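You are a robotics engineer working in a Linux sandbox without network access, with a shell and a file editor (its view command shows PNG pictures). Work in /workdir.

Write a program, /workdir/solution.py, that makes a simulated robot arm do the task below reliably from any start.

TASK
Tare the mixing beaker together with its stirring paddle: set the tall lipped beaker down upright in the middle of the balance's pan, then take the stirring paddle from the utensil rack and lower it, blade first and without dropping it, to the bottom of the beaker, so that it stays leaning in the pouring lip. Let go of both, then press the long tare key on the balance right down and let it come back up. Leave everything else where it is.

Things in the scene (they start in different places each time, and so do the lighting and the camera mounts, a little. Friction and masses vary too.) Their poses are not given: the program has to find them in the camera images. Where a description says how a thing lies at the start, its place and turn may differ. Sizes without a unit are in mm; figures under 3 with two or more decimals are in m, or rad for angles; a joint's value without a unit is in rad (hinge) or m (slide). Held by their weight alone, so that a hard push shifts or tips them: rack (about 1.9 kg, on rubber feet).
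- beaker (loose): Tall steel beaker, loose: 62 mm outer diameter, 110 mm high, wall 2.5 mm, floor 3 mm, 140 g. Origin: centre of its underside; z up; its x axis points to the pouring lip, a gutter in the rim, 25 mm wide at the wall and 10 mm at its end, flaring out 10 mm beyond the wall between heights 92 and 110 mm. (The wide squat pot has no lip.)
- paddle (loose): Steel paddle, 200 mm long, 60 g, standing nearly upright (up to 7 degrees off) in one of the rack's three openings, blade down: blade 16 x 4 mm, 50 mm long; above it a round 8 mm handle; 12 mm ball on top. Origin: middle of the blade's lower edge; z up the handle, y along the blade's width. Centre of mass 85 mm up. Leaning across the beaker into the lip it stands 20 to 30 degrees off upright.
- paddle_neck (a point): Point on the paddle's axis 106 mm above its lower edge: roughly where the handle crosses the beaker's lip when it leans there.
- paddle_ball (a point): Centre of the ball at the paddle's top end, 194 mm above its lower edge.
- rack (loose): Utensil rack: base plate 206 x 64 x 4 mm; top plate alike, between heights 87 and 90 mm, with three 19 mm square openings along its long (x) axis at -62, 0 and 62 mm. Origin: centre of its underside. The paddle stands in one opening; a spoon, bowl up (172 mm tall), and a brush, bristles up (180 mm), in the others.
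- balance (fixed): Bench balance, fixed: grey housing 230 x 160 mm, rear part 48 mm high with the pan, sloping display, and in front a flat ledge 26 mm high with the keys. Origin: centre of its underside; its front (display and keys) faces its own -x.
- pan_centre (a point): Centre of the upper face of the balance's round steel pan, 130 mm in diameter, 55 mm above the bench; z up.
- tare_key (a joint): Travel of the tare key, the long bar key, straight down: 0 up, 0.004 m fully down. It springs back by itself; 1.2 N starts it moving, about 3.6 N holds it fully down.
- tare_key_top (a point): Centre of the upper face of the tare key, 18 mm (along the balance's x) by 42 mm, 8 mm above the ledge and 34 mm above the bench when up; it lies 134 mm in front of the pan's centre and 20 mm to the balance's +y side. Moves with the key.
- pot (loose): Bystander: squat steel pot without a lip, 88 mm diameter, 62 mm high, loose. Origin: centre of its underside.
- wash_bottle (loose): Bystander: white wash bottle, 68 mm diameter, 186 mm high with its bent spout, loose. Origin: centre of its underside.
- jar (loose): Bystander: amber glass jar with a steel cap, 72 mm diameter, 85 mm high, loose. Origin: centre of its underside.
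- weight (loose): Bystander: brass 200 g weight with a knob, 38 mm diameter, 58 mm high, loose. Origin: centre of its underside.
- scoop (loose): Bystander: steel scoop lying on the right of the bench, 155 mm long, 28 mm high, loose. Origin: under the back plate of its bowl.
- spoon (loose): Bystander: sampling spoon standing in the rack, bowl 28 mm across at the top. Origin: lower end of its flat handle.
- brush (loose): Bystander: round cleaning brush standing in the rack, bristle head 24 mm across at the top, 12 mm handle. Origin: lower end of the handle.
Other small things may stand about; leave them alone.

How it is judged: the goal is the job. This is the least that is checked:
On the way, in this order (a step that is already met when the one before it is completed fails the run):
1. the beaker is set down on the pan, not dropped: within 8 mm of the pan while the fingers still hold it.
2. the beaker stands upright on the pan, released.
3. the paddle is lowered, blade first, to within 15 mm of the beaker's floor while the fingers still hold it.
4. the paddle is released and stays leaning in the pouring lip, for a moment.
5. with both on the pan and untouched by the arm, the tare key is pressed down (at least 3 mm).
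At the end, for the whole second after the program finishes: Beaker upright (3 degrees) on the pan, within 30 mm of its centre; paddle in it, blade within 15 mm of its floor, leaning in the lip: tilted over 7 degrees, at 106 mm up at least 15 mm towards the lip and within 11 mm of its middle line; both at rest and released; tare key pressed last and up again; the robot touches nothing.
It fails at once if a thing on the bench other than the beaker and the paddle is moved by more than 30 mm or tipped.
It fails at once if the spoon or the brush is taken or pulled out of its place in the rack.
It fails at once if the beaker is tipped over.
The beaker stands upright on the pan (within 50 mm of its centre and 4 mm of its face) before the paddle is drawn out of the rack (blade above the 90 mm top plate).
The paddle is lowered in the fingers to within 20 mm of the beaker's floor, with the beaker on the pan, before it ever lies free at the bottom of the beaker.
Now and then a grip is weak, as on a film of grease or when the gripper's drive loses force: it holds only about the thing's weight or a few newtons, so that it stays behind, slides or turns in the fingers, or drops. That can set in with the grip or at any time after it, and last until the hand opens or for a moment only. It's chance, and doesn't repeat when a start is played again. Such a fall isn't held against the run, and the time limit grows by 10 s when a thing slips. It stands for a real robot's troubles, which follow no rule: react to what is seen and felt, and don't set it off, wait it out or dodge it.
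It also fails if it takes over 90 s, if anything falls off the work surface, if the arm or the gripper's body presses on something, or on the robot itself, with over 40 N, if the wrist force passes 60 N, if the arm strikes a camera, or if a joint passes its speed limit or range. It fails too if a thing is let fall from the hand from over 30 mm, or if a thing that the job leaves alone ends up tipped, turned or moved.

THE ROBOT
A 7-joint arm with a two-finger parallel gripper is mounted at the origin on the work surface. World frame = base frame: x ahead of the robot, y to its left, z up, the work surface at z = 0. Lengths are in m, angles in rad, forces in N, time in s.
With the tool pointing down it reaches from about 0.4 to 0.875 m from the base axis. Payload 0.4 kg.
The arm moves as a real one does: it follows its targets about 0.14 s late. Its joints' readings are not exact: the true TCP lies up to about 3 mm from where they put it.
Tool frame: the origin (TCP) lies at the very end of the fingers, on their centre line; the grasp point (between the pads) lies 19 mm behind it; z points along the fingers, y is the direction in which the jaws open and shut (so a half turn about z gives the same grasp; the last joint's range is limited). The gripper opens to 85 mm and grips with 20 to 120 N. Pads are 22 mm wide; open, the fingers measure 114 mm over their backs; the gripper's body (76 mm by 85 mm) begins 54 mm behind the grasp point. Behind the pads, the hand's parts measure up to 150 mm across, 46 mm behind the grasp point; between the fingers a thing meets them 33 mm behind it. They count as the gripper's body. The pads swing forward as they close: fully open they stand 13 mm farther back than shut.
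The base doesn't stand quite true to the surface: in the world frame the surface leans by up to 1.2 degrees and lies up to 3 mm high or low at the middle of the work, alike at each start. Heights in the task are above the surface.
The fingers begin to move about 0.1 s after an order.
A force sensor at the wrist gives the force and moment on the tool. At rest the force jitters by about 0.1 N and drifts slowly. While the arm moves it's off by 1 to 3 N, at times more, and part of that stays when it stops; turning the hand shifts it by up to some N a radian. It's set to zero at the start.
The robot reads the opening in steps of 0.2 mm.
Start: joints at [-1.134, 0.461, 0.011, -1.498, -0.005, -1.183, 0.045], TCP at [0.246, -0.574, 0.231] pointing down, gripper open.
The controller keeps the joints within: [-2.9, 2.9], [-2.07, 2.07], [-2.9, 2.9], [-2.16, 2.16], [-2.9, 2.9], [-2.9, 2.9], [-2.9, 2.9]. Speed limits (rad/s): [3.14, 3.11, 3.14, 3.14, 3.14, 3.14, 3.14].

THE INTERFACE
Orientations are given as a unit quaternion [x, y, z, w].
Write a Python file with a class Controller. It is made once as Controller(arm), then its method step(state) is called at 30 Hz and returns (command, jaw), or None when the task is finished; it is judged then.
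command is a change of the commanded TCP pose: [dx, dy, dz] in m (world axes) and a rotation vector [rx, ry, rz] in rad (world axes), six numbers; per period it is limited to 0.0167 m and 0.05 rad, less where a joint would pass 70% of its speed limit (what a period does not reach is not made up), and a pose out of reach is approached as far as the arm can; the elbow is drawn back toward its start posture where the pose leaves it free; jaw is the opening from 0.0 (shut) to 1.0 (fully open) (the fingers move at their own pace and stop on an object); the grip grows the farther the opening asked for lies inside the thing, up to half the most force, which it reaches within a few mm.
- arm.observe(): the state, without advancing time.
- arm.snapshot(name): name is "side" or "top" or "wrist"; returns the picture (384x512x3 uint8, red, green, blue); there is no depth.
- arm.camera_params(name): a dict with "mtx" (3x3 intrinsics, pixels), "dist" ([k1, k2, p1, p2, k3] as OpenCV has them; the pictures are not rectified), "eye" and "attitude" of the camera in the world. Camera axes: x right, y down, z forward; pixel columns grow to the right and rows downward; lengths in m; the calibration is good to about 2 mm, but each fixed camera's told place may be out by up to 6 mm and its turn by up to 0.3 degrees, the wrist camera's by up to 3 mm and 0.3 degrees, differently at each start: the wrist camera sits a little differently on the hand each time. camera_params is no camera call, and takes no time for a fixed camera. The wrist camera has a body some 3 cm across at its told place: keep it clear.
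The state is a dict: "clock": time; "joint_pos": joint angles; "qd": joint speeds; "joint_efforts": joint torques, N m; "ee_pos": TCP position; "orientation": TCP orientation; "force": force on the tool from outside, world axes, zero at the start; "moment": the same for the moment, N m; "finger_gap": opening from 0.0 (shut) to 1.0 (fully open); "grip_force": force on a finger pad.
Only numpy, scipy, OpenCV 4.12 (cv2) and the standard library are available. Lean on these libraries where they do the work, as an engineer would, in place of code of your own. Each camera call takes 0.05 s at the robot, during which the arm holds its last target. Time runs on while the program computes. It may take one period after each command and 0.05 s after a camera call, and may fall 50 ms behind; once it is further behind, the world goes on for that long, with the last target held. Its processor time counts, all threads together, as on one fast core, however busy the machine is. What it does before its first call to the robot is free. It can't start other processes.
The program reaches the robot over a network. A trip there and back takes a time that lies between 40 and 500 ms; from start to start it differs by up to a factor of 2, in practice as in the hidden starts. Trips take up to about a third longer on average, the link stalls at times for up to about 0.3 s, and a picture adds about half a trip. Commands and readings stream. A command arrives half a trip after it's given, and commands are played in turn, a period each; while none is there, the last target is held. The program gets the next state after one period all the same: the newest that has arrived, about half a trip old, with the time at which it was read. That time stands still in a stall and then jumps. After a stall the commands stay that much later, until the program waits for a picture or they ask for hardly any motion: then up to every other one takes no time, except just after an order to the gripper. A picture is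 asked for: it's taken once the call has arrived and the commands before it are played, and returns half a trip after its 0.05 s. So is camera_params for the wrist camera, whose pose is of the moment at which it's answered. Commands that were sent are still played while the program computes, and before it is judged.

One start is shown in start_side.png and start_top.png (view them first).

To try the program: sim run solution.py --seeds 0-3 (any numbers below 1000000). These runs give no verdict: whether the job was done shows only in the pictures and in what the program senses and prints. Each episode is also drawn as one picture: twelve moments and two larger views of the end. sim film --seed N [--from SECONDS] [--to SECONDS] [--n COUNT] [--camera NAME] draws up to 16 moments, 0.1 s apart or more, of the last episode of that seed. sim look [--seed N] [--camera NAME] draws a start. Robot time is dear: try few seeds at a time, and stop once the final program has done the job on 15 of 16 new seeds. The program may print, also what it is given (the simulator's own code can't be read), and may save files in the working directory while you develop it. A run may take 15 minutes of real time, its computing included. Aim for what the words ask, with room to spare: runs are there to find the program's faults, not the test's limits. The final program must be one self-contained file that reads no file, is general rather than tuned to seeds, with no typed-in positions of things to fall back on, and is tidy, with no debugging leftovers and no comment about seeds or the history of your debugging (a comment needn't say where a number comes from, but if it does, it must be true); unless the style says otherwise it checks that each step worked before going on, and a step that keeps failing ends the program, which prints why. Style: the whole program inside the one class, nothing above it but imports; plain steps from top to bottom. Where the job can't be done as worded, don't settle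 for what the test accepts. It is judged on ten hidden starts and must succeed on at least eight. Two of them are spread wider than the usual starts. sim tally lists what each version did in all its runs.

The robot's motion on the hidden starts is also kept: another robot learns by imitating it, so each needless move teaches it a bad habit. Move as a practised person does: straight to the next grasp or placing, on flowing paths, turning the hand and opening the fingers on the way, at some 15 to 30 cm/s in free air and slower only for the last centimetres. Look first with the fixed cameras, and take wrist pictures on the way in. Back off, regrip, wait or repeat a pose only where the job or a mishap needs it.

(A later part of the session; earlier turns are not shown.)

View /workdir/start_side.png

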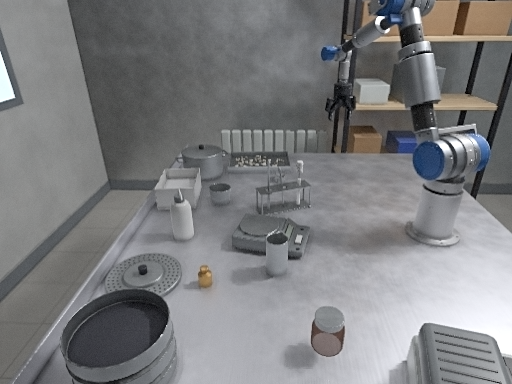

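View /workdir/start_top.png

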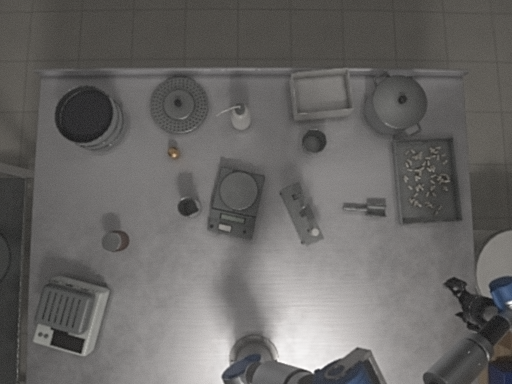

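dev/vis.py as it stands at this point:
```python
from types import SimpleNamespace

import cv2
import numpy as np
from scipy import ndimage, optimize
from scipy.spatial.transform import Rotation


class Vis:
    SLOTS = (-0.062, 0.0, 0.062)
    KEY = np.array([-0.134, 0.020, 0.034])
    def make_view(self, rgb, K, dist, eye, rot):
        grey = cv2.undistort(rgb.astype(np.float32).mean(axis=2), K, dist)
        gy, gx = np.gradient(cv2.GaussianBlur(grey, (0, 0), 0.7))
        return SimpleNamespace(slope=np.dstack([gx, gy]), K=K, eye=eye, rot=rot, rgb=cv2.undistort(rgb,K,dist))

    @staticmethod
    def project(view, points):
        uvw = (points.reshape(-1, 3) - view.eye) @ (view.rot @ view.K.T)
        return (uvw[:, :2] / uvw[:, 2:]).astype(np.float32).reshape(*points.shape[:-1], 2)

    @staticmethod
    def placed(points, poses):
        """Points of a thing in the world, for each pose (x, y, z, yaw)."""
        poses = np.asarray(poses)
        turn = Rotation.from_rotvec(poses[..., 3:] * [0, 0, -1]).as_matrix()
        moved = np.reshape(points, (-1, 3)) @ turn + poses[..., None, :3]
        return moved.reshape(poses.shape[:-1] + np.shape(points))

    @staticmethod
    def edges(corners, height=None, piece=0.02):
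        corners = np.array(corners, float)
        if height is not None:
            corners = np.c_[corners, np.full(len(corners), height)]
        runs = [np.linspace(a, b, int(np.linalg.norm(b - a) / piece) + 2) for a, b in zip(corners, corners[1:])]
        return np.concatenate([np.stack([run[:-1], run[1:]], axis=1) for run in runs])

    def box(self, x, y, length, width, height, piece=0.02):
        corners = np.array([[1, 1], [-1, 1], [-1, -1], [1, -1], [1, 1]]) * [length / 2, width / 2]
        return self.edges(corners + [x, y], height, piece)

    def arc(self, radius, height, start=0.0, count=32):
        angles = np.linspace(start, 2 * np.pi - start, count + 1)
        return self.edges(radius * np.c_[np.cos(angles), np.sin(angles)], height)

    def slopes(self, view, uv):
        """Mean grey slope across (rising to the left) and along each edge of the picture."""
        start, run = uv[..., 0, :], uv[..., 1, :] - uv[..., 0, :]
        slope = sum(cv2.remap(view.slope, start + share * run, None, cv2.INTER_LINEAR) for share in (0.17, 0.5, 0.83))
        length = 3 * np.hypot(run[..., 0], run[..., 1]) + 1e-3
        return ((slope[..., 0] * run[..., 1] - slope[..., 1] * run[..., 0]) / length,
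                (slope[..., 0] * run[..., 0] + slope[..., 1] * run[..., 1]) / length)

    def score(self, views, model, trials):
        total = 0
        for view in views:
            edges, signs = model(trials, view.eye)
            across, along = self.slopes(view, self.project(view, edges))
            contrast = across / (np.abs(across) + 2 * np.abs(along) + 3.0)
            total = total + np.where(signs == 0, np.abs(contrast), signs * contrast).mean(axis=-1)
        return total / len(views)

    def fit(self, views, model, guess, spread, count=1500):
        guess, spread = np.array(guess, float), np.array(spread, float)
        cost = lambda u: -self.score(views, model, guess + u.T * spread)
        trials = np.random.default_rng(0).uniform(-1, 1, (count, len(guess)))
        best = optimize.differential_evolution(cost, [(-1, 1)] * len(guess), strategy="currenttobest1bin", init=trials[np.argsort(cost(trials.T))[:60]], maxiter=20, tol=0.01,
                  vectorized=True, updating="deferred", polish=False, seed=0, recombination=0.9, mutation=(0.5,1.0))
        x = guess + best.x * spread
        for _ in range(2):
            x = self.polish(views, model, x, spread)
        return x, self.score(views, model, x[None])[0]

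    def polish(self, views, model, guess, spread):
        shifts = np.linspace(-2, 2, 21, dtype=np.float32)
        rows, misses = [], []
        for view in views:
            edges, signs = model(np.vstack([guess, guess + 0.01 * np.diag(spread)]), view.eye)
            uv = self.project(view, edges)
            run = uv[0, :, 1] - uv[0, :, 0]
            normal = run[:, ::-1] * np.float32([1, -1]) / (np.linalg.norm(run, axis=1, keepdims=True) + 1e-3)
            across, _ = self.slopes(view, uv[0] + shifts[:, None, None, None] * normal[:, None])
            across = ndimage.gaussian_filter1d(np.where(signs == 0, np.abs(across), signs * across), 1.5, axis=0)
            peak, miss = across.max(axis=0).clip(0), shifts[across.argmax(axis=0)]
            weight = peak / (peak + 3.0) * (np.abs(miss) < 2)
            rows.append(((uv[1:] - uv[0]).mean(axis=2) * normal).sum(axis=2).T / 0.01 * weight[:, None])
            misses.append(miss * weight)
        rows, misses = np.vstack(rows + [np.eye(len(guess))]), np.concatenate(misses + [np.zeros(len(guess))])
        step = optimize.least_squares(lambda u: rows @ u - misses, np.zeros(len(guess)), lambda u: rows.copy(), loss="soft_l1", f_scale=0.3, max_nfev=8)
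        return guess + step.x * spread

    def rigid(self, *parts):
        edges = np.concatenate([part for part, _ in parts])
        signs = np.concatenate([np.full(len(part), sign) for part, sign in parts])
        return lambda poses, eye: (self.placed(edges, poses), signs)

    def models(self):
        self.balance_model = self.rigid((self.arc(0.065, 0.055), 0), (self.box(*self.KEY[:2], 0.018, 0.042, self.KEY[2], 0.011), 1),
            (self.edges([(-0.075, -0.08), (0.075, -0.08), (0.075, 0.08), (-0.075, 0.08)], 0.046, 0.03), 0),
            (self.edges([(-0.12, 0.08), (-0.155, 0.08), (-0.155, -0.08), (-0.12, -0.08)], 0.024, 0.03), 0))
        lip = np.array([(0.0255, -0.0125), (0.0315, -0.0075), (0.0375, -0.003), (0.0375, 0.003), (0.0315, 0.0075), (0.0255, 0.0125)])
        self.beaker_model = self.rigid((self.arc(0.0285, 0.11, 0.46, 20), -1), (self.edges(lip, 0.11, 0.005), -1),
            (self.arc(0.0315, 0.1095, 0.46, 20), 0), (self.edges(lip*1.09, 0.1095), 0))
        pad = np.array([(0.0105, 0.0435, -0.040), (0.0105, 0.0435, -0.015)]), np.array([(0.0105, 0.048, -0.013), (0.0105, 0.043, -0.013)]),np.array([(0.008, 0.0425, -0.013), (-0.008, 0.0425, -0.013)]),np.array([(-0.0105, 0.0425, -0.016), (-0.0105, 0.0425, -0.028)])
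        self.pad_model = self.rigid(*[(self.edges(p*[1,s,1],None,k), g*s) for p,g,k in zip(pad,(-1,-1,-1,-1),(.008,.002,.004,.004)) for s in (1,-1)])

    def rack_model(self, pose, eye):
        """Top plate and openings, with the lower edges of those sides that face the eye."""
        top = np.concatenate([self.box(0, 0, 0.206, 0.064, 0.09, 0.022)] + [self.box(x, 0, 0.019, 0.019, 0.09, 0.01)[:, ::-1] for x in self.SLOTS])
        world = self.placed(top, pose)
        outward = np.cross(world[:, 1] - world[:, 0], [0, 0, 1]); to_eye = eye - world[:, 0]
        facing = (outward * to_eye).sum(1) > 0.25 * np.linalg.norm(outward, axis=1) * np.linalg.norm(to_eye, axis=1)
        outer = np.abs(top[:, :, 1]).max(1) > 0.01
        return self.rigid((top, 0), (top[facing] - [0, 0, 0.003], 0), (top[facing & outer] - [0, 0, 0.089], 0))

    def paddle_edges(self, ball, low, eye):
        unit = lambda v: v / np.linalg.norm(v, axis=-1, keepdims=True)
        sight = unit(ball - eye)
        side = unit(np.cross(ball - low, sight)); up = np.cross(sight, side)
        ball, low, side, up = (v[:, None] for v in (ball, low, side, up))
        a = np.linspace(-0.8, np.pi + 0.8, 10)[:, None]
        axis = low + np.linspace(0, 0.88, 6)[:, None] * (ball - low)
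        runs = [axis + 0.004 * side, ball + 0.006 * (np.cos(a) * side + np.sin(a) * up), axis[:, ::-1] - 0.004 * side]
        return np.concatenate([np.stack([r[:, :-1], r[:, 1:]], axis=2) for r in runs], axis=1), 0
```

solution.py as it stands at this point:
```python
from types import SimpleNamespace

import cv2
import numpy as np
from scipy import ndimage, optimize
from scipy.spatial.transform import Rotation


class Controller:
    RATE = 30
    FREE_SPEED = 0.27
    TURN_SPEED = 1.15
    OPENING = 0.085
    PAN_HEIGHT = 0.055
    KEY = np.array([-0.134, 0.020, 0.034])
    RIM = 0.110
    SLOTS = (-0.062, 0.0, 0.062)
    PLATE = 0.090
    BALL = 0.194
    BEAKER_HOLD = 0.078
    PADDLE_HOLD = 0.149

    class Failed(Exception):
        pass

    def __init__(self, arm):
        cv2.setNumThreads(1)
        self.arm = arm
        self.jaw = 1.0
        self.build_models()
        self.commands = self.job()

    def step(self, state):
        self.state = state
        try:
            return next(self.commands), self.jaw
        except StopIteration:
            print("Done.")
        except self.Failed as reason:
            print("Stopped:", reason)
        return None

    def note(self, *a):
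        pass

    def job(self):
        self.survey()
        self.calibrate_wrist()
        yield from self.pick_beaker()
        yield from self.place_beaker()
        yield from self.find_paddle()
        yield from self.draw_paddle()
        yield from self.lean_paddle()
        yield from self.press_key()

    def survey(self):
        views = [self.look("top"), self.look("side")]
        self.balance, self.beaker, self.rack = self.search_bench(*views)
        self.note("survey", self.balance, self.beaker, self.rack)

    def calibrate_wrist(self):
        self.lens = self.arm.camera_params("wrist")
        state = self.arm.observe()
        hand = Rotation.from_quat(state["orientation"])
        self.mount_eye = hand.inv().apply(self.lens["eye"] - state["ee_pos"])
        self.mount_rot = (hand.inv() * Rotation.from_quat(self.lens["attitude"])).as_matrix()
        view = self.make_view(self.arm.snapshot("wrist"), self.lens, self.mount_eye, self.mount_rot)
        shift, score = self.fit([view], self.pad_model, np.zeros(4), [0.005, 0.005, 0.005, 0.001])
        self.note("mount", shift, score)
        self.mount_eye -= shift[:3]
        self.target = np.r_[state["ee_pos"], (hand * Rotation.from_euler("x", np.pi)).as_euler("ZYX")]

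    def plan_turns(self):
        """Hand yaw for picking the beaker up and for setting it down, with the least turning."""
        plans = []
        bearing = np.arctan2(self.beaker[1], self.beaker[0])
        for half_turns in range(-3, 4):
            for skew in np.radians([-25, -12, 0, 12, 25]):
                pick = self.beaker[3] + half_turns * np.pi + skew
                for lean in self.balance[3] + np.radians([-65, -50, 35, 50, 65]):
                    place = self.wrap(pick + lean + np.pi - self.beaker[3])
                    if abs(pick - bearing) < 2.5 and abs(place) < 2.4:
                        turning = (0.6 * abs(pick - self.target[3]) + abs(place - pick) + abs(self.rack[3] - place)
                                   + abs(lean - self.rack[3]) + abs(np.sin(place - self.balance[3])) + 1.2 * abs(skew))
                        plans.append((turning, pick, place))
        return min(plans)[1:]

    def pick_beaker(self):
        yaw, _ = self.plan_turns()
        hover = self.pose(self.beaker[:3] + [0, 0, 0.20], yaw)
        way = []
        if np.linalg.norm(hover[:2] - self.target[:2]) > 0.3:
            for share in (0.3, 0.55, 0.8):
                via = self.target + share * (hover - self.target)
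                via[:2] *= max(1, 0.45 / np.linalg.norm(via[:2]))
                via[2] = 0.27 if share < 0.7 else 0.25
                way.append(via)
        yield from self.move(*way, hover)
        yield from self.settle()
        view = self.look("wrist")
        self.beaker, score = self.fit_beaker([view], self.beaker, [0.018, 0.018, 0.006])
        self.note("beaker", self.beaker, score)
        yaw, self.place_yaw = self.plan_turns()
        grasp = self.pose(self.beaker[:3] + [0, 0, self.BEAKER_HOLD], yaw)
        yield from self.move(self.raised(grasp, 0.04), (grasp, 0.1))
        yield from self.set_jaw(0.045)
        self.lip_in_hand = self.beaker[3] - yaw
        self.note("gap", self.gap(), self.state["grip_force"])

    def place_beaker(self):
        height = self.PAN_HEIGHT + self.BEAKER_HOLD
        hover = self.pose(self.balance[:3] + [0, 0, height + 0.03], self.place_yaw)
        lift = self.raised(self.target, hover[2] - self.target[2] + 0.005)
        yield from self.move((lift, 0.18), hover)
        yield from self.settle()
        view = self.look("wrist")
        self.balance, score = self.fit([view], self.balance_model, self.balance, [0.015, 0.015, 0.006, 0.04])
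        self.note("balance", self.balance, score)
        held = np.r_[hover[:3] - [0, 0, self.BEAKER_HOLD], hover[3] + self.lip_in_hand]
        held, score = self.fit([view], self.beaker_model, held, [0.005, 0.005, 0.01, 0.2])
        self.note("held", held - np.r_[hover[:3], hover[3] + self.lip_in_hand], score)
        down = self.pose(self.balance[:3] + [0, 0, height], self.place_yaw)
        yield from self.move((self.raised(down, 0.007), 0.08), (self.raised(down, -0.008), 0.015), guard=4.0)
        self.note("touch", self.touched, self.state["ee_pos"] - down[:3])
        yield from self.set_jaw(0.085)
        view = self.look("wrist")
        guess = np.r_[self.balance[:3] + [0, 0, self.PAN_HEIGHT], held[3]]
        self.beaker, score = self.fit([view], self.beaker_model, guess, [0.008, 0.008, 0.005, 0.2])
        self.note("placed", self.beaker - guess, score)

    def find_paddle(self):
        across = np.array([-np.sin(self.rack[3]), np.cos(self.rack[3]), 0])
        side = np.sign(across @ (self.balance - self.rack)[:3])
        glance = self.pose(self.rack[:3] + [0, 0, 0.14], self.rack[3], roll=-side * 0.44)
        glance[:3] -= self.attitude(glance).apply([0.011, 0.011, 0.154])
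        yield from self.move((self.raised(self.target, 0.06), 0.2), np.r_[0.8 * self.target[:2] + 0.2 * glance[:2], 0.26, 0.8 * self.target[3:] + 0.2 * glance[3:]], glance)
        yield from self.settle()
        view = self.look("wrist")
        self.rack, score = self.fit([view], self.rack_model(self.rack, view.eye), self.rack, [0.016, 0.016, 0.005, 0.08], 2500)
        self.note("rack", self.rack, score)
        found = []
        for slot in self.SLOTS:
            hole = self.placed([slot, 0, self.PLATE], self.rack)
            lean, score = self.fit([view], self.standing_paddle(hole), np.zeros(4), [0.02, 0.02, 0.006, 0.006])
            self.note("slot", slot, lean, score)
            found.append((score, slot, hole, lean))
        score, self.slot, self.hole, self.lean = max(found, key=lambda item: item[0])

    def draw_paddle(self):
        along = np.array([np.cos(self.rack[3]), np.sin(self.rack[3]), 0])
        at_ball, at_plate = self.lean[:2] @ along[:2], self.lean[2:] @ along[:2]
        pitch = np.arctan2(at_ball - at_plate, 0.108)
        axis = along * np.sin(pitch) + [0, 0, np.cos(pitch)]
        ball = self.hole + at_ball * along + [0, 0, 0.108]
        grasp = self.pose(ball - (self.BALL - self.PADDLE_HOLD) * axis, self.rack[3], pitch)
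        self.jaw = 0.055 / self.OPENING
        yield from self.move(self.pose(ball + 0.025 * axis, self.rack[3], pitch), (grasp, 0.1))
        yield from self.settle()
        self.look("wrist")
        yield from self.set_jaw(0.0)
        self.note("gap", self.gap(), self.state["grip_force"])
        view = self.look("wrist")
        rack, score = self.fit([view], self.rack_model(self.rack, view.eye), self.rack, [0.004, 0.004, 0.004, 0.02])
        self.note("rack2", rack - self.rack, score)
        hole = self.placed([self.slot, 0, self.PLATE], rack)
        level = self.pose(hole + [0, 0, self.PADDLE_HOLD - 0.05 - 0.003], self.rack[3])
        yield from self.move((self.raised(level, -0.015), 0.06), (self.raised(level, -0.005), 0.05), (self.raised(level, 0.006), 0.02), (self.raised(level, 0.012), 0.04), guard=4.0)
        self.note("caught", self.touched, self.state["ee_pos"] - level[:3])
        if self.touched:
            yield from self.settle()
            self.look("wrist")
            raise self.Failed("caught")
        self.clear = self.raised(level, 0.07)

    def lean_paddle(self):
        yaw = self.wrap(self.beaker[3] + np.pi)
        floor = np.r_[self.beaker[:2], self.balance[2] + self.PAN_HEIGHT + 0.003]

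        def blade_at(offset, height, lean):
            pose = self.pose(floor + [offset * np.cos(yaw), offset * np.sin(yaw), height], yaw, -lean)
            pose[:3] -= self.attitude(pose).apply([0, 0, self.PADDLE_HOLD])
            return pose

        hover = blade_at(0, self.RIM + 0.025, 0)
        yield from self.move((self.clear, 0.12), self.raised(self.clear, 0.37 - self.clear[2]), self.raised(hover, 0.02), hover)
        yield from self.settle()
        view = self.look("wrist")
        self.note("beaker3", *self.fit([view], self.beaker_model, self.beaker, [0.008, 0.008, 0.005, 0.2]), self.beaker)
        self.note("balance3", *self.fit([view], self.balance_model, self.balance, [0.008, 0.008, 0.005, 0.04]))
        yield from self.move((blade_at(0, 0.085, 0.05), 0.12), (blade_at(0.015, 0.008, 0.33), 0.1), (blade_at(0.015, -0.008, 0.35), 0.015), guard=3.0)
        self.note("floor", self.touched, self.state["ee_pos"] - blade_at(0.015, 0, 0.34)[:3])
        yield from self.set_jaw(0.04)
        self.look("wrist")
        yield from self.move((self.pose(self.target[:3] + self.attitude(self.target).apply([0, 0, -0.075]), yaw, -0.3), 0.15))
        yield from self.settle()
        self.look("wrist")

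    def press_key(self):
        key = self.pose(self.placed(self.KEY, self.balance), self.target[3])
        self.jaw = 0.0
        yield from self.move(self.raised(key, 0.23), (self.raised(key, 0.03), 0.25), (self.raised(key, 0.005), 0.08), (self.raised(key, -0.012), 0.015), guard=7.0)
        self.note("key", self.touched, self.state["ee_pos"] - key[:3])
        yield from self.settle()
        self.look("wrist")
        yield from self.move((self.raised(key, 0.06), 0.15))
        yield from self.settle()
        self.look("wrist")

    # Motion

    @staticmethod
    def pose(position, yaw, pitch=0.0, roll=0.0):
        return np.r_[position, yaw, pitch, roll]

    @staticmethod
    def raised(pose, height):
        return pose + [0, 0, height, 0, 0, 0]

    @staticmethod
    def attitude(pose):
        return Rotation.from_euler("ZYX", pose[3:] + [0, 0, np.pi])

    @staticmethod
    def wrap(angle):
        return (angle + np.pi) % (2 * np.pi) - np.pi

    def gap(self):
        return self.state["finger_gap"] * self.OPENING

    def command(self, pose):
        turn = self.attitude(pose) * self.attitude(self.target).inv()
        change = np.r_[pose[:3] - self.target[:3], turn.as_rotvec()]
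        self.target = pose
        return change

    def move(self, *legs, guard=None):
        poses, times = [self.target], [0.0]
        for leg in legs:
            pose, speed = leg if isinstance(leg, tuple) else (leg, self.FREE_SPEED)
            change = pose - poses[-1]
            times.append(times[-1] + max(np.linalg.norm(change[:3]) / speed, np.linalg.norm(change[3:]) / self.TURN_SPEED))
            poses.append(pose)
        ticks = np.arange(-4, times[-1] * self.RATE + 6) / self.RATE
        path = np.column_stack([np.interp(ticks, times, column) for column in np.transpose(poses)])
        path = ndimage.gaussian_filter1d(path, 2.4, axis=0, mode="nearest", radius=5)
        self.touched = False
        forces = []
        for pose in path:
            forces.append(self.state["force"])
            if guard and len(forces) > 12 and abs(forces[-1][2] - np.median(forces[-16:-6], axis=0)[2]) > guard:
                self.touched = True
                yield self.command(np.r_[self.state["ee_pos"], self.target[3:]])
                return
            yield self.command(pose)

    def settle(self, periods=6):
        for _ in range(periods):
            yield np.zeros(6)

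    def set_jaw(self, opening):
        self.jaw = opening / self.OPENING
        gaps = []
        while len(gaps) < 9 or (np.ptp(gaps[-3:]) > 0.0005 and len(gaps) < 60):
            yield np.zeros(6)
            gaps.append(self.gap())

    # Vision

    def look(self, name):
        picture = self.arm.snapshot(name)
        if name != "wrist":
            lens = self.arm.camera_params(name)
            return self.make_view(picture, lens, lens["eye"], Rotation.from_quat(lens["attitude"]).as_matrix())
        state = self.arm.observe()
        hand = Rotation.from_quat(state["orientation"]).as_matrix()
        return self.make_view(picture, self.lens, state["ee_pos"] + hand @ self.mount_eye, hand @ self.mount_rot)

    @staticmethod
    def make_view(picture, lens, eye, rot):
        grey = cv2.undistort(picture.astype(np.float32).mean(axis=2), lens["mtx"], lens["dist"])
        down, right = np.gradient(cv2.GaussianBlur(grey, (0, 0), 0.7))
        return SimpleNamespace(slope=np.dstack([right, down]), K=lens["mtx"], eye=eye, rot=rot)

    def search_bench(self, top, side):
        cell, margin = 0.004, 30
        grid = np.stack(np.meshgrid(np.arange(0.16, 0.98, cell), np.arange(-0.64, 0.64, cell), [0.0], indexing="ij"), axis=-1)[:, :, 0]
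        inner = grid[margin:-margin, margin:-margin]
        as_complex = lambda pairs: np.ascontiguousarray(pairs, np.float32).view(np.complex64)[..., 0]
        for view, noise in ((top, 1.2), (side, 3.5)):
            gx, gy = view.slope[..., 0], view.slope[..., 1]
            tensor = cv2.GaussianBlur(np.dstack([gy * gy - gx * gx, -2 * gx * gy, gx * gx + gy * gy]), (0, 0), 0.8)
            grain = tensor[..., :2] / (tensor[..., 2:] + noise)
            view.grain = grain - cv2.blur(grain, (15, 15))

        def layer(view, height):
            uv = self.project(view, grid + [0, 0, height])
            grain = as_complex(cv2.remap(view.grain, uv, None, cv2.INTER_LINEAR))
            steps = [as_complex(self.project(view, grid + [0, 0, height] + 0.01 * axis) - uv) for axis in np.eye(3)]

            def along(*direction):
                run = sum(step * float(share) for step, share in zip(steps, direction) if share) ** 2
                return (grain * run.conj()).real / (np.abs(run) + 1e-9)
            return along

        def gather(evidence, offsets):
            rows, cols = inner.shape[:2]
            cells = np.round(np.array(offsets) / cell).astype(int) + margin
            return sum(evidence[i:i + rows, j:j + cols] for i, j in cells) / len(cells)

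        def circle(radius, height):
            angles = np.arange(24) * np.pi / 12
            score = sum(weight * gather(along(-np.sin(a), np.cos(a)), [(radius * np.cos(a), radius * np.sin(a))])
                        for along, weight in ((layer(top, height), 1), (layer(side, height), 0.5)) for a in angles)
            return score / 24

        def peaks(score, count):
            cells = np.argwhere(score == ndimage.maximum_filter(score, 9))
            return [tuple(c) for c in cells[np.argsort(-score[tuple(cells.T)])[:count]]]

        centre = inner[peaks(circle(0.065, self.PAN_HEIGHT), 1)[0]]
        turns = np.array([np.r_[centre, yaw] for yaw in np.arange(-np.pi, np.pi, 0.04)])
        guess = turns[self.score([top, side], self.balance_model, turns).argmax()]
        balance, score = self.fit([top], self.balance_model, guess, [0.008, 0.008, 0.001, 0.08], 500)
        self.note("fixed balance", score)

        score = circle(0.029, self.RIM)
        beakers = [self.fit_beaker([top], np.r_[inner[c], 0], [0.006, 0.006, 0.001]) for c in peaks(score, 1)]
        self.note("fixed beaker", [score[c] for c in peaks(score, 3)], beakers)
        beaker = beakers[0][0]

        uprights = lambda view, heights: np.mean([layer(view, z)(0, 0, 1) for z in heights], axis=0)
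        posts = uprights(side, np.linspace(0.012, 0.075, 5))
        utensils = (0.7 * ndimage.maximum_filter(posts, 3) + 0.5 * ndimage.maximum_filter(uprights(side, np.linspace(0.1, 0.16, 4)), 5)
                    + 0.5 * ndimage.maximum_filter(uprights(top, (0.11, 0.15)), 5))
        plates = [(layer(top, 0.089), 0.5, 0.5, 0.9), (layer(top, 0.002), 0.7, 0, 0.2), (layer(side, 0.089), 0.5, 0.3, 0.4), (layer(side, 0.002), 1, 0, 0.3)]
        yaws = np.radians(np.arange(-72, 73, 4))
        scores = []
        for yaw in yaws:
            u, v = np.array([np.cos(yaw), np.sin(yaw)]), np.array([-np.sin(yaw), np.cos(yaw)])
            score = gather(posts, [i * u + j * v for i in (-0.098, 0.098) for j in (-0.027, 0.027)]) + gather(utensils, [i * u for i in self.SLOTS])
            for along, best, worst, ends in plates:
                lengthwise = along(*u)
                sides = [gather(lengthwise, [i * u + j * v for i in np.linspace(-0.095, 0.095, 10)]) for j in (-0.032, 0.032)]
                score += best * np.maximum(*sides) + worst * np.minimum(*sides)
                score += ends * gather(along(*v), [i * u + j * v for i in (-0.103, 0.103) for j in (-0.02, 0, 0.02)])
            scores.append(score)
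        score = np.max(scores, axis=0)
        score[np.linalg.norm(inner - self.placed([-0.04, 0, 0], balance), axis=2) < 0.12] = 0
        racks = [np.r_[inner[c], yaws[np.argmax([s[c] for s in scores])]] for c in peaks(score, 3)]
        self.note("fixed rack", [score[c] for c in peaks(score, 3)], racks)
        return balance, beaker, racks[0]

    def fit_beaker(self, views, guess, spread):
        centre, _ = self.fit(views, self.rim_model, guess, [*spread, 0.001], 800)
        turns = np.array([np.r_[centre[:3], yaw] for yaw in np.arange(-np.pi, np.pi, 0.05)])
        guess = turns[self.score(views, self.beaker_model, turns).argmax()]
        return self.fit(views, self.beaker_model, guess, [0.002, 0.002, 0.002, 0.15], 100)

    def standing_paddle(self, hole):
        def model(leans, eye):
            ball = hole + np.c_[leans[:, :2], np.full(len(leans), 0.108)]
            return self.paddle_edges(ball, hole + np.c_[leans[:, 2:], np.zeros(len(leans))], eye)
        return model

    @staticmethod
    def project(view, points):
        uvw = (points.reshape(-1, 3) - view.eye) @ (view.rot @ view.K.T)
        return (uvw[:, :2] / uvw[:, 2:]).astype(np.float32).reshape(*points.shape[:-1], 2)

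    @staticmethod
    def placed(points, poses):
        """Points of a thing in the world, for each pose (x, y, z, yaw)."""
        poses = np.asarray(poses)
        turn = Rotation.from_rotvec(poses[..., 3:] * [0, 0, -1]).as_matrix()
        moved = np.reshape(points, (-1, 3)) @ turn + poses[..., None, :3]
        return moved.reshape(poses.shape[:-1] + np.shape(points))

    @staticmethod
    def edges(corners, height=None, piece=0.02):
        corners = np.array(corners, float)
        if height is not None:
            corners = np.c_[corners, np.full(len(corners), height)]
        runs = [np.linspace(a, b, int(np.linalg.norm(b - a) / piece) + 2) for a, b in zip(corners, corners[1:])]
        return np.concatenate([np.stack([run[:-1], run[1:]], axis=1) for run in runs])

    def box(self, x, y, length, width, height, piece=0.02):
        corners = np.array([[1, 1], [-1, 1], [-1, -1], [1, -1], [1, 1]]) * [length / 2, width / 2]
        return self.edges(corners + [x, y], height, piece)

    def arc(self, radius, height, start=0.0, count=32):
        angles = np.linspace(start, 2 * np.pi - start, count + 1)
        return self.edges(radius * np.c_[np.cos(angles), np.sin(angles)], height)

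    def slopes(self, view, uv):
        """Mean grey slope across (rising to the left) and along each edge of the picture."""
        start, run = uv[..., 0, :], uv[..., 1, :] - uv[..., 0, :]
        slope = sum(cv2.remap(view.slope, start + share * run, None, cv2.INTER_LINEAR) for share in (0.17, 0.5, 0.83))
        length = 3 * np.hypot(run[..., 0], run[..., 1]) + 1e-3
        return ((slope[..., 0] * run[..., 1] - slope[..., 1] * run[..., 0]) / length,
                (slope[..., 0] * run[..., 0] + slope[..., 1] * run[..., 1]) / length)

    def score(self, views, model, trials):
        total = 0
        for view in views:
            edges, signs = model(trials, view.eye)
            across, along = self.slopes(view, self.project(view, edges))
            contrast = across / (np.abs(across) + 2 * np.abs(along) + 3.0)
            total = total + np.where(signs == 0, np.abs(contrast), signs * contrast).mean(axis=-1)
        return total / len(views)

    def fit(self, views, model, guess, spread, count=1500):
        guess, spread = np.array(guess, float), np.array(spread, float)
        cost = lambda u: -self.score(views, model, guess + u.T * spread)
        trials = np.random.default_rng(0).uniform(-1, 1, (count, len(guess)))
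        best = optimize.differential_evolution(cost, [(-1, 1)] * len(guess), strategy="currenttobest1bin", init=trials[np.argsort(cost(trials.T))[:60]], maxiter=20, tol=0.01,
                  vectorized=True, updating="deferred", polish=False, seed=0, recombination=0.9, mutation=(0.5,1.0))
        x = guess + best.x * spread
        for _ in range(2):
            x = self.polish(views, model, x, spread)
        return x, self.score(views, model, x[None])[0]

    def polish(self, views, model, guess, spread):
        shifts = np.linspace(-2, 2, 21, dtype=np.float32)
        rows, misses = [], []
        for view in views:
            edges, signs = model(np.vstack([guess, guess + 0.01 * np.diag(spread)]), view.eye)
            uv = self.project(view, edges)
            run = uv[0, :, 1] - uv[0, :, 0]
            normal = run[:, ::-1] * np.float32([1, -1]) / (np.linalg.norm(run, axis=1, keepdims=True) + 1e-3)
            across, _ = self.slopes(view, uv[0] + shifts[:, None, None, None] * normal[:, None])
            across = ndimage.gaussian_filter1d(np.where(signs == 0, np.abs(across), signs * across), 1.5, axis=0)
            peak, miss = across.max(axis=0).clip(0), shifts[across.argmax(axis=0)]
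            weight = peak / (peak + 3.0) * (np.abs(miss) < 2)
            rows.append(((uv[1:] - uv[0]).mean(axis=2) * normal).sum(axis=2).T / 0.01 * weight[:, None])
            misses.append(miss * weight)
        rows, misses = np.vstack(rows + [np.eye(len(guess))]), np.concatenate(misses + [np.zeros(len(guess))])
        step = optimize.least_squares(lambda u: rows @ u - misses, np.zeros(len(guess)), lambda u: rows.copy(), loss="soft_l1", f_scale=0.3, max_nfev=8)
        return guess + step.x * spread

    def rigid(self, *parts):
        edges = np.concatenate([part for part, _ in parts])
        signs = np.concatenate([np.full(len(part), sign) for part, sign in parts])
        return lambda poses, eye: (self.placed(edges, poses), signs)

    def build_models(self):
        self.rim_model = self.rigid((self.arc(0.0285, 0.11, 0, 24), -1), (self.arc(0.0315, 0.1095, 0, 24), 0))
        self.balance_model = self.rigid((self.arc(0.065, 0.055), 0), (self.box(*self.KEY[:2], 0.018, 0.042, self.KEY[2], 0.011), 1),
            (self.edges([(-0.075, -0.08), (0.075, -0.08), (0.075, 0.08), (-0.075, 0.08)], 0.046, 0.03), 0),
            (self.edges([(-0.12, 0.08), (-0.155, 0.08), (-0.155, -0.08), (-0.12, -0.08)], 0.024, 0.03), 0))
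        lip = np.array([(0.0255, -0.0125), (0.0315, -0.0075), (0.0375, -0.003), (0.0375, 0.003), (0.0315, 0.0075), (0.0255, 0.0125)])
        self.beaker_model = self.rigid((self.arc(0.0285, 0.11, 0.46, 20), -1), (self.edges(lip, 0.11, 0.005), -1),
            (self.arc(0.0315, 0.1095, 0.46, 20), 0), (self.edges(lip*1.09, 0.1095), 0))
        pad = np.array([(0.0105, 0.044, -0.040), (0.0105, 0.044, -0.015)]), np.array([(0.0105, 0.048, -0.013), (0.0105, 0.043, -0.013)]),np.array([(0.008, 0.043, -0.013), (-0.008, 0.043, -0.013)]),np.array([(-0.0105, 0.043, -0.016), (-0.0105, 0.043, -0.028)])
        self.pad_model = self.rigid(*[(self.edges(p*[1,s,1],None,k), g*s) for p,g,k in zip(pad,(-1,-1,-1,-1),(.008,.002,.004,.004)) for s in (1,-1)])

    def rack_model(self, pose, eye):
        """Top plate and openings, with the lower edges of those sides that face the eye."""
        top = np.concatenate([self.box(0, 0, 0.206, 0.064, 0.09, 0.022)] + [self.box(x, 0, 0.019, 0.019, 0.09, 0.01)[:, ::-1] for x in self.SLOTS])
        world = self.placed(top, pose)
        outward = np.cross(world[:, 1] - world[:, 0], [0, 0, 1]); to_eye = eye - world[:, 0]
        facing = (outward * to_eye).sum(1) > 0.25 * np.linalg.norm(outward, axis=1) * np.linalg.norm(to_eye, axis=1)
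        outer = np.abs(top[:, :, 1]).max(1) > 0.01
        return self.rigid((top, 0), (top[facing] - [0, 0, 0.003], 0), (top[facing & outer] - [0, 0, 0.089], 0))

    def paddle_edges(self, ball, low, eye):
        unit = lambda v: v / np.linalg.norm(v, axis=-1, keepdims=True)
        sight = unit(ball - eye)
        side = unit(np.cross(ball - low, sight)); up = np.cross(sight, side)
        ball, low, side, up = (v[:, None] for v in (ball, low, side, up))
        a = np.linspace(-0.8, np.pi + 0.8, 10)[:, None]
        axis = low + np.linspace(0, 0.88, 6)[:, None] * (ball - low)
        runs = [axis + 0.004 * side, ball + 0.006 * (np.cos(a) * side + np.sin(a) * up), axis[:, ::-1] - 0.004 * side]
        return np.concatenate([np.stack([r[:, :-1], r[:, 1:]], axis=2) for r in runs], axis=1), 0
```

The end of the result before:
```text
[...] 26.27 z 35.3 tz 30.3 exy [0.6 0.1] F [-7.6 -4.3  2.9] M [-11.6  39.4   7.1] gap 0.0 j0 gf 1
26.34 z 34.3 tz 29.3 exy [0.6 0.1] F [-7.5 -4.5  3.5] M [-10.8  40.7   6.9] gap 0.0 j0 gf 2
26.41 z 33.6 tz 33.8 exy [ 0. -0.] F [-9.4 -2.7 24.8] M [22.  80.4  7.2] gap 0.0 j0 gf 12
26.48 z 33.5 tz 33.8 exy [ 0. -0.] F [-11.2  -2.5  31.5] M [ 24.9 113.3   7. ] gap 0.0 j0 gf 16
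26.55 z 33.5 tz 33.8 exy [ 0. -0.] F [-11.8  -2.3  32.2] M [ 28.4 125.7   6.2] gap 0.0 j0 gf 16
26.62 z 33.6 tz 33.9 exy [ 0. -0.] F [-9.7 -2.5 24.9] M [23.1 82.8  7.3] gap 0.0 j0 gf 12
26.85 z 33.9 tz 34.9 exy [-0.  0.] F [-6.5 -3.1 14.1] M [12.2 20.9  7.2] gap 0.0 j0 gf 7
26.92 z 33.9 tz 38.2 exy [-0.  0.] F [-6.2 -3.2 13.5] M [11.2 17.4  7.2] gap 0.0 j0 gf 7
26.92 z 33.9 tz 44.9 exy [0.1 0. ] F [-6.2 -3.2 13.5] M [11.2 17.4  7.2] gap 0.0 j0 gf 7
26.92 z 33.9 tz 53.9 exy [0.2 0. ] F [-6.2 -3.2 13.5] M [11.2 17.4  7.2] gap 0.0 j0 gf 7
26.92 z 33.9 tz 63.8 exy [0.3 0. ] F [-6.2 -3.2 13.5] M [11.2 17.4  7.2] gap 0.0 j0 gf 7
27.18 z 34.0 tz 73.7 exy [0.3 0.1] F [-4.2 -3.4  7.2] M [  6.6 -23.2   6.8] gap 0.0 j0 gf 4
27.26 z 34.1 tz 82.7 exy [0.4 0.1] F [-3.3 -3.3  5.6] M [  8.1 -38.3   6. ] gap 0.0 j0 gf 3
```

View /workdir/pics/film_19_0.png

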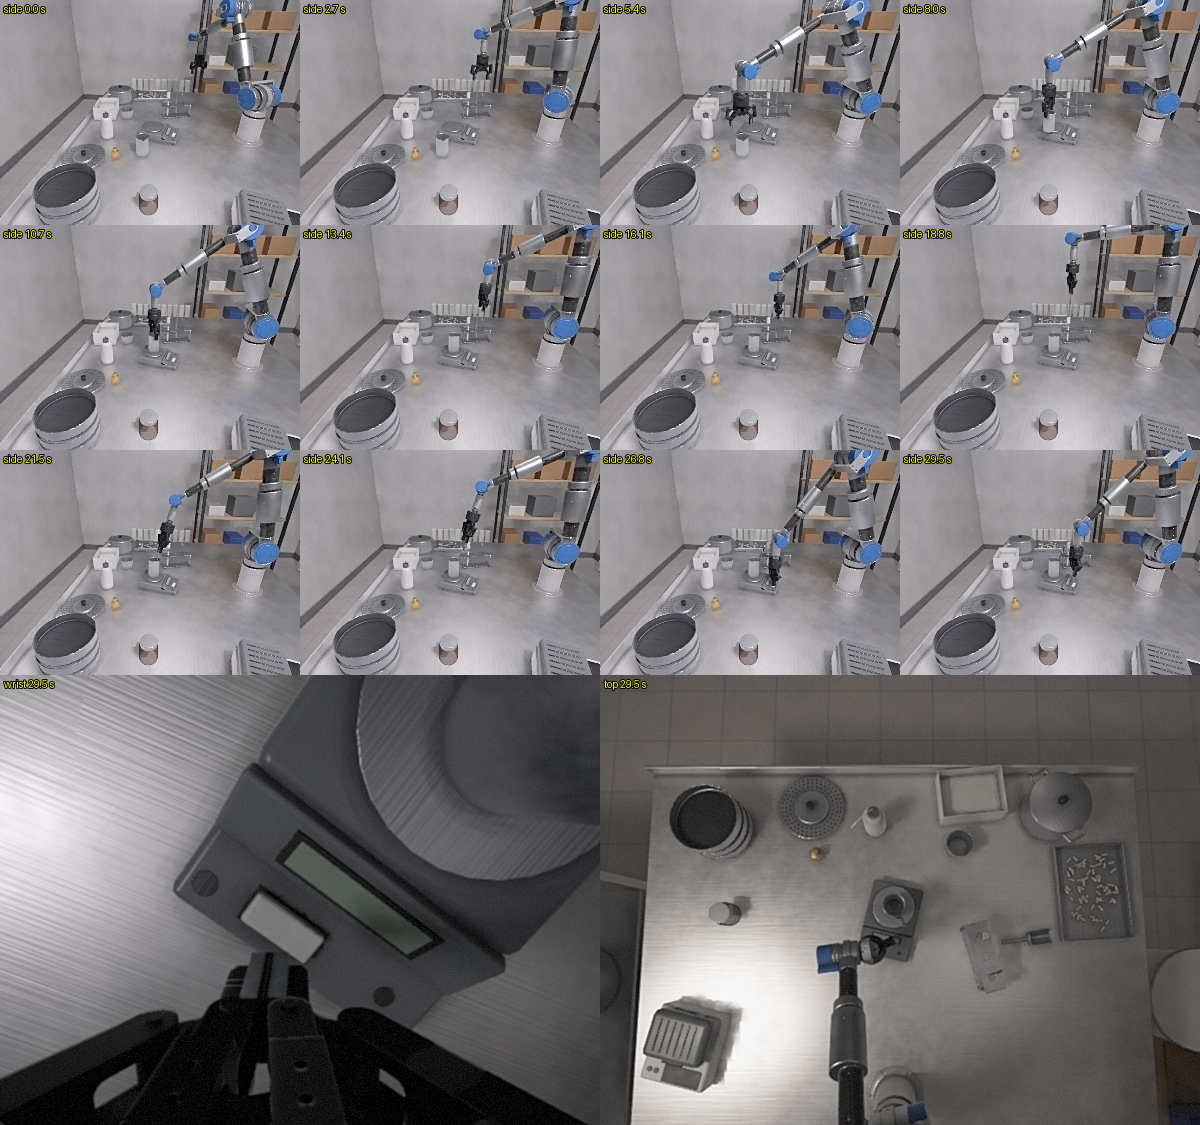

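```bash
cd /workdir; python - <<'E'
s=open('solution.py').read()
def rep(a,b):
    global s
    assert a in s,a
    s=s.replace(a,b)
rep('''(self.raised(down, 0.007), 0.08), (self.raised(down, -0.008), 0.015), guard=4.0)''','''(self.raised(down, 0.007), 0.08))
        self.touched = yield from self.feel(-0.02, 3.0)''')
rep('''(self.raised(level, -0.005), 0.05), (self.raised(level, 0.006), 0.02), (self.raised(level, 0.012), 0.04), guard=4.0)''','''(self.raised(level, -0.007), 0.05))
        self.touched = yield from self.feel(0.011, 3.0)''')
rep('''(blade_at(0.015, 0.008, 0.33), 0.1), (blade_at(0.015, -0.008, 0.35), 0.015), guard=3.0)''','''(blade_at(0.015, 0.008, 0.35), 0.1))
        self.touched = yield from self.feel(-0.02, 2.5)''')
rep("blade_at(0.015, 0, 0.34)","blade_at(0.015, 0, 0.35)")
rep('''(self.raised(key, 0.005), 0.08), (self.raised(key, -0.012), 0.015), guard=7.0)''','''(self.raised(key, 0.007), 0.08))
        self.touched = yield from self.feel(-0.025, 7.0)''')
rep('''        self.look("wrist")
        yield from self.set_jaw(0.0)''','''        yield from self.set_jaw(0.0)''')
rep('''        yield from self.settle()
        self.look("wrist")
        yield from self.move((self.raised(key, 0.06)''','''        yield from self.move((self.raised(key, 0.06)''')
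a=s.index("        self.touched = False\n"); b=s.index("    def settle(")
s=s[:a]+'''        for pose in path:
            yield self.command(pose)

    def feel(self, travel, force):
        sign, end = np.sign(travel), self.target[2] + travel
        rest = self.state["force"][2]
        for _ in range(5 * self.RATE):
            height, push = self.state["ee_pos"][2], sign * (rest - self.state["force"][2])
            if push > force:
                yield self.command(self.raised(self.target, height - self.target[2] - sign * 0.0005))
                return True
            if sign * (height - end) > 0:
                break
            if push < 0.6:
                rest += 0.1 * (self.state["force"][2] - rest)
            lead = sign * (self.target[2] - height)
            yield self.command(self.raised(self.target, sign * np.clip(0.0035 - lead, 0, 0.012 / self.RATE)))
        return False

'''+s[b:]
rep("def move(self, *legs, guard=None)","def move(self, *legs)")
rep("0.044, -0.0","0.0435, -0.0"); rep("0.043, -0.0","0.0425, -0.0")
open('solution.py','w').write(s)
E
python dev/mk.py; sim run dev/run.py --seeds 1-6 | grep -v "fixed\|drawn"
```

```text
seed 1: ran (30.02 s, 0.62 s of it while the program computed)
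  peaks (forces smoothed over 0.04 s; joint_speed as a share of its limit): {'wrist_N': 22.18, 'joint_speed': 0.34}
  printed:
    0.0 survey [0.5998 0.0181 0.0002 0.218 ] [ 0.5294  0.3672 -0.0017 -1.6485] [ 0.584  -0.232   0.      0.4189]
    0.0 mount [-0.0005 -0.0025 -0.0018  0.0005] 0.6078
    5.2 beaker [ 0.5342  0.3555  0.0028 -1.602 ] 0.5452
    6.8 gap 0.0606 64.8768
    9.1 balance [ 0.606   0.0085 -0.002   0.2033] 0.3521
    9.1 held [ 0.0026  0.0008 -0.0746 -0.0995] 0.2713
    10.6 touch True [0.0003 0.0001 0.0035]
    11.0 placed [0.0027 0.0012 0.0026 0.1249] 0.3385
    12.9 rack [ 0.5918 -0.2438 -0.0018  0.4336] 0.4076
    12.9 slot -0.062 [-0.0154  0.0001 -0.0034  0.0029] 0.413
    12.9 slot 0.0 [0.008  0.0194 0.0005 0.0017] 0.2504
    12.9 slot 0.062 [ 0.001  -0.0009 -0.0005  0.0003] 0.5422
    15.4 gap 0.0062 58.4855
    15.4 rack2 [-0.0033  0.001  -0.0027 -0.0107] 0.2535
    17.5 caught False [-0.     -0.      0.0043]
    19.9 beaker3 [ 0.6109  0.0079  0.0658 -2.3954] 0.5793 [ 0.6087  0.0097  0.0556 -2.2874]
    19.9 balance3 [0.6047 0.0064 0.0003 0.2227] 0.6268
    23.1 floor True [ 0.0003 -0.001   0.0007]
    27.6 key True [ 0.0001 -0.0001  0.0015]
    Done.
    saved /workdir/data/r_1799223848_99828.pkl
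seed 2: ran (19.16 s, 0.52 s of it while the program computed)
  peaks (forces smoothed over 0.04 s; joint_speed as a share of its limit): {'wrist_N': 15.27, 'joint_speed': 0.46}
  printed:
    0.0 survey [ 0.6255  0.0329  0.0007 -0.2128] [ 0.5649  0.3015 -0.0012  0.2263] [ 0.572  -0.304   0.      0.1396]
    0.0 mount [-0.0014 -0.0002 -0.001   0.0009] 0.6294
    5.1 beaker [0.5615 0.2968 0.0098 0.2197] 0.6042
    6.8 gap 0.0604 64.1655
    9.1 balance [ 0.6204  0.0279  0.0001 -0.214 ] 0.5078
    9.1 held [ 0.0004 -0.0021 -0.0824  0.0504] 0.4527
    10.2 touch True [ 0.0005 -0.0003  0.0093]
    10.7 placed [-0.0013 -0.0027  0.0015  0.0117] 0.444
    12.9 rack [ 0.5606 -0.311  -0.0032  0.1423] 0.4362
    12.9 slot -0.062 [ 0.0008 -0.0003 -0.0041 -0.0061] 0.6482
    12.9 slot 0.0 [ 0.001  -0.0047  0.0009  0.    ] 0.371
    12.9 slot 0.062 [-0.0016  0.0081  0.0019  0.0001] 0.3712
    15.5 gap 0.0062 58.3691
    15.5 rack2 [ 0.0022  0.0037  0.0009 -0.0062] 0.281
    17.4 caught True [-0.001   0.0004 -0.0024]
    Stopped: caught
    saved /workdir/data/r_1799223807_102243.pkl
seed 3: ran (29.45 s, 0.82 s of it while the program computed)
  peaks (forces smoothed over 0.04 s; joint_speed as a share of its limit): {'wrist_N': 23.13, 'joint_speed': 0.52}
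  printed:
    0.0 survey [ 0.6038 -0.0569 -0.0008  0.041 ] [0.4681 0.1928 0.0009 1.238 ] [ 0.444  -0.404   0.     -0.2793]
    0.0 mount [ 0.0008 -0.0005 -0.0027 -0.0005] 0.6346
    4.7 beaker [0.4691 0.1935 0.0095 1.251 ] 0.6573
    6.3 gap 0.0604 63.164
    8.3 balance [ 0.6039 -0.0547 -0.0002  0.0156] 0.3793
    8.3 held [-0.002   0.0014 -0.081  -0.1186] 0.3475
    9.3 touch True [ 0.0008 -0.0002  0.0088]
    9.8 placed [-0.0003  0.0019  0.0023  0.0334] 0.3485
    12.0 rack [ 0.4468 -0.3989  0.0033 -0.19  ] 0.4103
    12.0 slot -0.062 [ 0.0005 -0.0014 -0.0038 -0.0032] 0.539
    12.0 slot 0.0 [0.0175 0.019  0.0063 0.0053] 0.395
    12.0 slot 0.062 [ 0.0184  0.0163 -0.0055  0.0007] 0.3837
    14.5 gap 0.0065 58.5247
    14.5 rack2 [ 0.0002  0.     -0.0022  0.0074] 0.287
    16.5 caught False [-0.     -0.      0.0043]
    19.6 beaker3 [ 0.6024 -0.0549  0.0634  2.2518] 0.545 [ 0.6036 -0.0528  0.0571  2.2247]
    19.6 balance3 [ 0.6032 -0.0542 -0.0022  0.0372] 0.5978
    22.4 floor True [ 0.0001 -0.0002 -0.0004]
    27.0 key True [ 0.     -0.0001 -0.0004]
    Done.
    saved /workdir/data/r_1799223845_95217.pkl
seed 4: ran (31.01 s, 0.61 s of it while the program computed)
  peaks (forces smoothed over 0.04 s; joint_speed as a share of its limit): {'wrist_N': 23.62, 'joint_speed': 0.34}
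  printed:
    0.0 survey [ 0.5791 -0.0367 -0.0005 -0.2135] [ 0.4868  0.3402 -0.0026 -2.9394] [ 0.628  -0.276   0.      0.1396]
    0.0 mount [ 0.0008 -0.0004  0.0009  0.0001] 0.631
    5.1 beaker [ 0.4896  0.3388  0.0017 -2.8818] 0.5404
    7.0 gap 0.0609 64.698
    9.5 balance [ 0.5852 -0.0374 -0.0006 -0.2542] 0.3901
    9.5 held [ 0.0028  0.0017 -0.0801  0.1092] 0.3344
    11.3 touch True [ 0.0001 -0.0014  0.0012]
    11.8 placed [ 0.005   0.0014  0.0056 -0.0561] 0.4237
    13.6 rack [ 0.6305 -0.2787  0.0013  0.1405] 0.5216
    13.6 slot -0.062 [-0.0102 -0.0031  0.004   0.0048] 0.3313
    13.6 slot 0.0 [ 0.0016 -0.0006  0.0004 -0.0021] 0.5848
    13.6 slot 0.062 [ 0.0025  0.0093 -0.0033  0.0028] 0.3916
    16.1 gap 0.0065 58.4695
    16.1 rack2 [-0.0001 -0.0002 -0.     -0.002 ] 0.3587
    18.3 caught False [-0.     -0.      0.0043]
    20.8 beaker3 [ 0.5895 -0.0369  0.066  -2.7627] 0.65 [ 0.5902 -0.036   0.0599 -2.6911]
    20.8 balance3 [ 0.5841 -0.0392  0.0006 -0.2081] 0.659
    23.8 floor True [ 0.     -0.0007  0.0024]
    28.6 key True [-0.0002 -0.0001  0.0003]
    Done.
    saved /workdir/data/r_1799223849_101696.pkl
seed 5: ran (28.47 s, 0.57 s of it while the program computed)
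  peaks (forces smoothed over 0.04 s; joint_speed as a share of its limit): {'wrist_N': 21.77, 'joint_speed': 0.38}
  printed:
    0.0 survey [ 0.6868  0.0747 -0.0003 -0.1078] [ 0.5622 -0.3564  0.0002  0.4554] [ 0.432   0.388   0.     -0.1396]
    0.0 mount [ 0.0028  0.0002 -0.0002 -0.0008] 0.633
    2.9 beaker [ 0.564  -0.3596  0.0072  0.501 ] 0.6301
    4.7 gap 0.0606 62.0848
    7.3 balance [ 0.6895  0.0726 -0.0056 -0.1233] 0.37
    7.3 held [-0.0004 -0.0008 -0.0798  0.0002] 0.3264
    8.4 touch True [ 0.0024 -0.0002  0.0133]
    8.9 placed [ 0.0019  0.0018  0.0053 -0.0984] 0.3713
    11.4 rack [ 0.4327  0.3911  0.0021 -0.1737] 0.47
    11.4 slot -0.062 [ 0.0173 -0.0172  0.0023 -0.0061] 0.4529
    11.4 slot 0.0 [ 0.0009 -0.0079  0.0014 -0.0068] 0.3866
    11.4 slot 0.062 [ 0.0025 -0.0007  0.0035  0.0059] 0.6349
    13.9 gap 0.0065 58.0966
    13.9 rack2 [ 0.0014 -0.0015  0.0012  0.0119] 0.2867
    16.0 caught False [-0.     -0.0001  0.0041]
    18.9 beaker3 [0.6907 0.0724 0.0631 2.1176] 0.6586 [0.6914 0.0744 0.0547 2.0629]
    18.9 balance3 [ 0.6886  0.0745 -0.0019 -0.1093] 0.6437
    21.7 floor True [-0.      0.      0.0046]
    26.1 key True [0.0004 0.0003 0.0046]
    Done.
    saved /workdir/data/r_1799223918_98757.pkl
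seed 6: ran (28.77 s, 0.56 s of it while the program computed)
  peaks (forces smoothed over 0.04 s; joint_speed as a share of its limit): {'wrist_N': 26.57, 'joint_speed': 0.49}
  printed:
    0.0 survey [ 0.6223  0.0644 -0.0011 -0.0613] [ 0.4956 -0.382   0.0014 -0.1996] [ 0.484   0.284   0.     -0.1396]
    0.0 mount [ 0.0004  0.0005 -0.0036  0.0005] 0.6254
    2.9 beaker [ 0.4959 -0.3782  0.0075 -0.2488] 0.5244
    4.6 gap 0.0606 62.805
    7.7 balance [ 0.6261  0.0668 -0.0017 -0.0677] 0.4
    7.7 held [-0.0004 -0.0009 -0.0797  0.0107] 0.3612
    8.7 touch True [ 0.0003 -0.0008  0.0096]
    9.2 placed [-0.0011 -0.      0.0023 -0.1272] 0.3961
    11.1 rack [ 0.4856  0.2901  0.0043 -0.1474] 0.459
    11.1 slot -0.062 [ 0.001  -0.0007 -0.0013  0.0028] 0.5736
    11.1 slot 0.0 [ 0.0147 -0.013   0.001  -0.0033] 0.2412
    11.1 slot 0.062 [ 0.0025 -0.0081 -0.0023  0.0028] 0.3935
    13.6 gap 0.0067 58.3253
    13.6 rack2 [ 0.0008  0.0002 -0.0013  0.0135] 0.3234
    15.6 caught False [-0.     -0.0001  0.0042]
    18.4 beaker3 [0.6272 0.066  0.0641 2.0604] 0.5204 [0.625  0.0668 0.0556 2.0911]
    18.4 balance3 [ 0.6255  0.0679 -0.0008 -0.0607] 0.6604
    21.8 floor True [0.0001 0.0002 0.0026]
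    26.4 key True [0.0001 0.0001 0.0012]
    Done.
    saved /workdir/data/r_1799223960_100814.pkl
6 run
```

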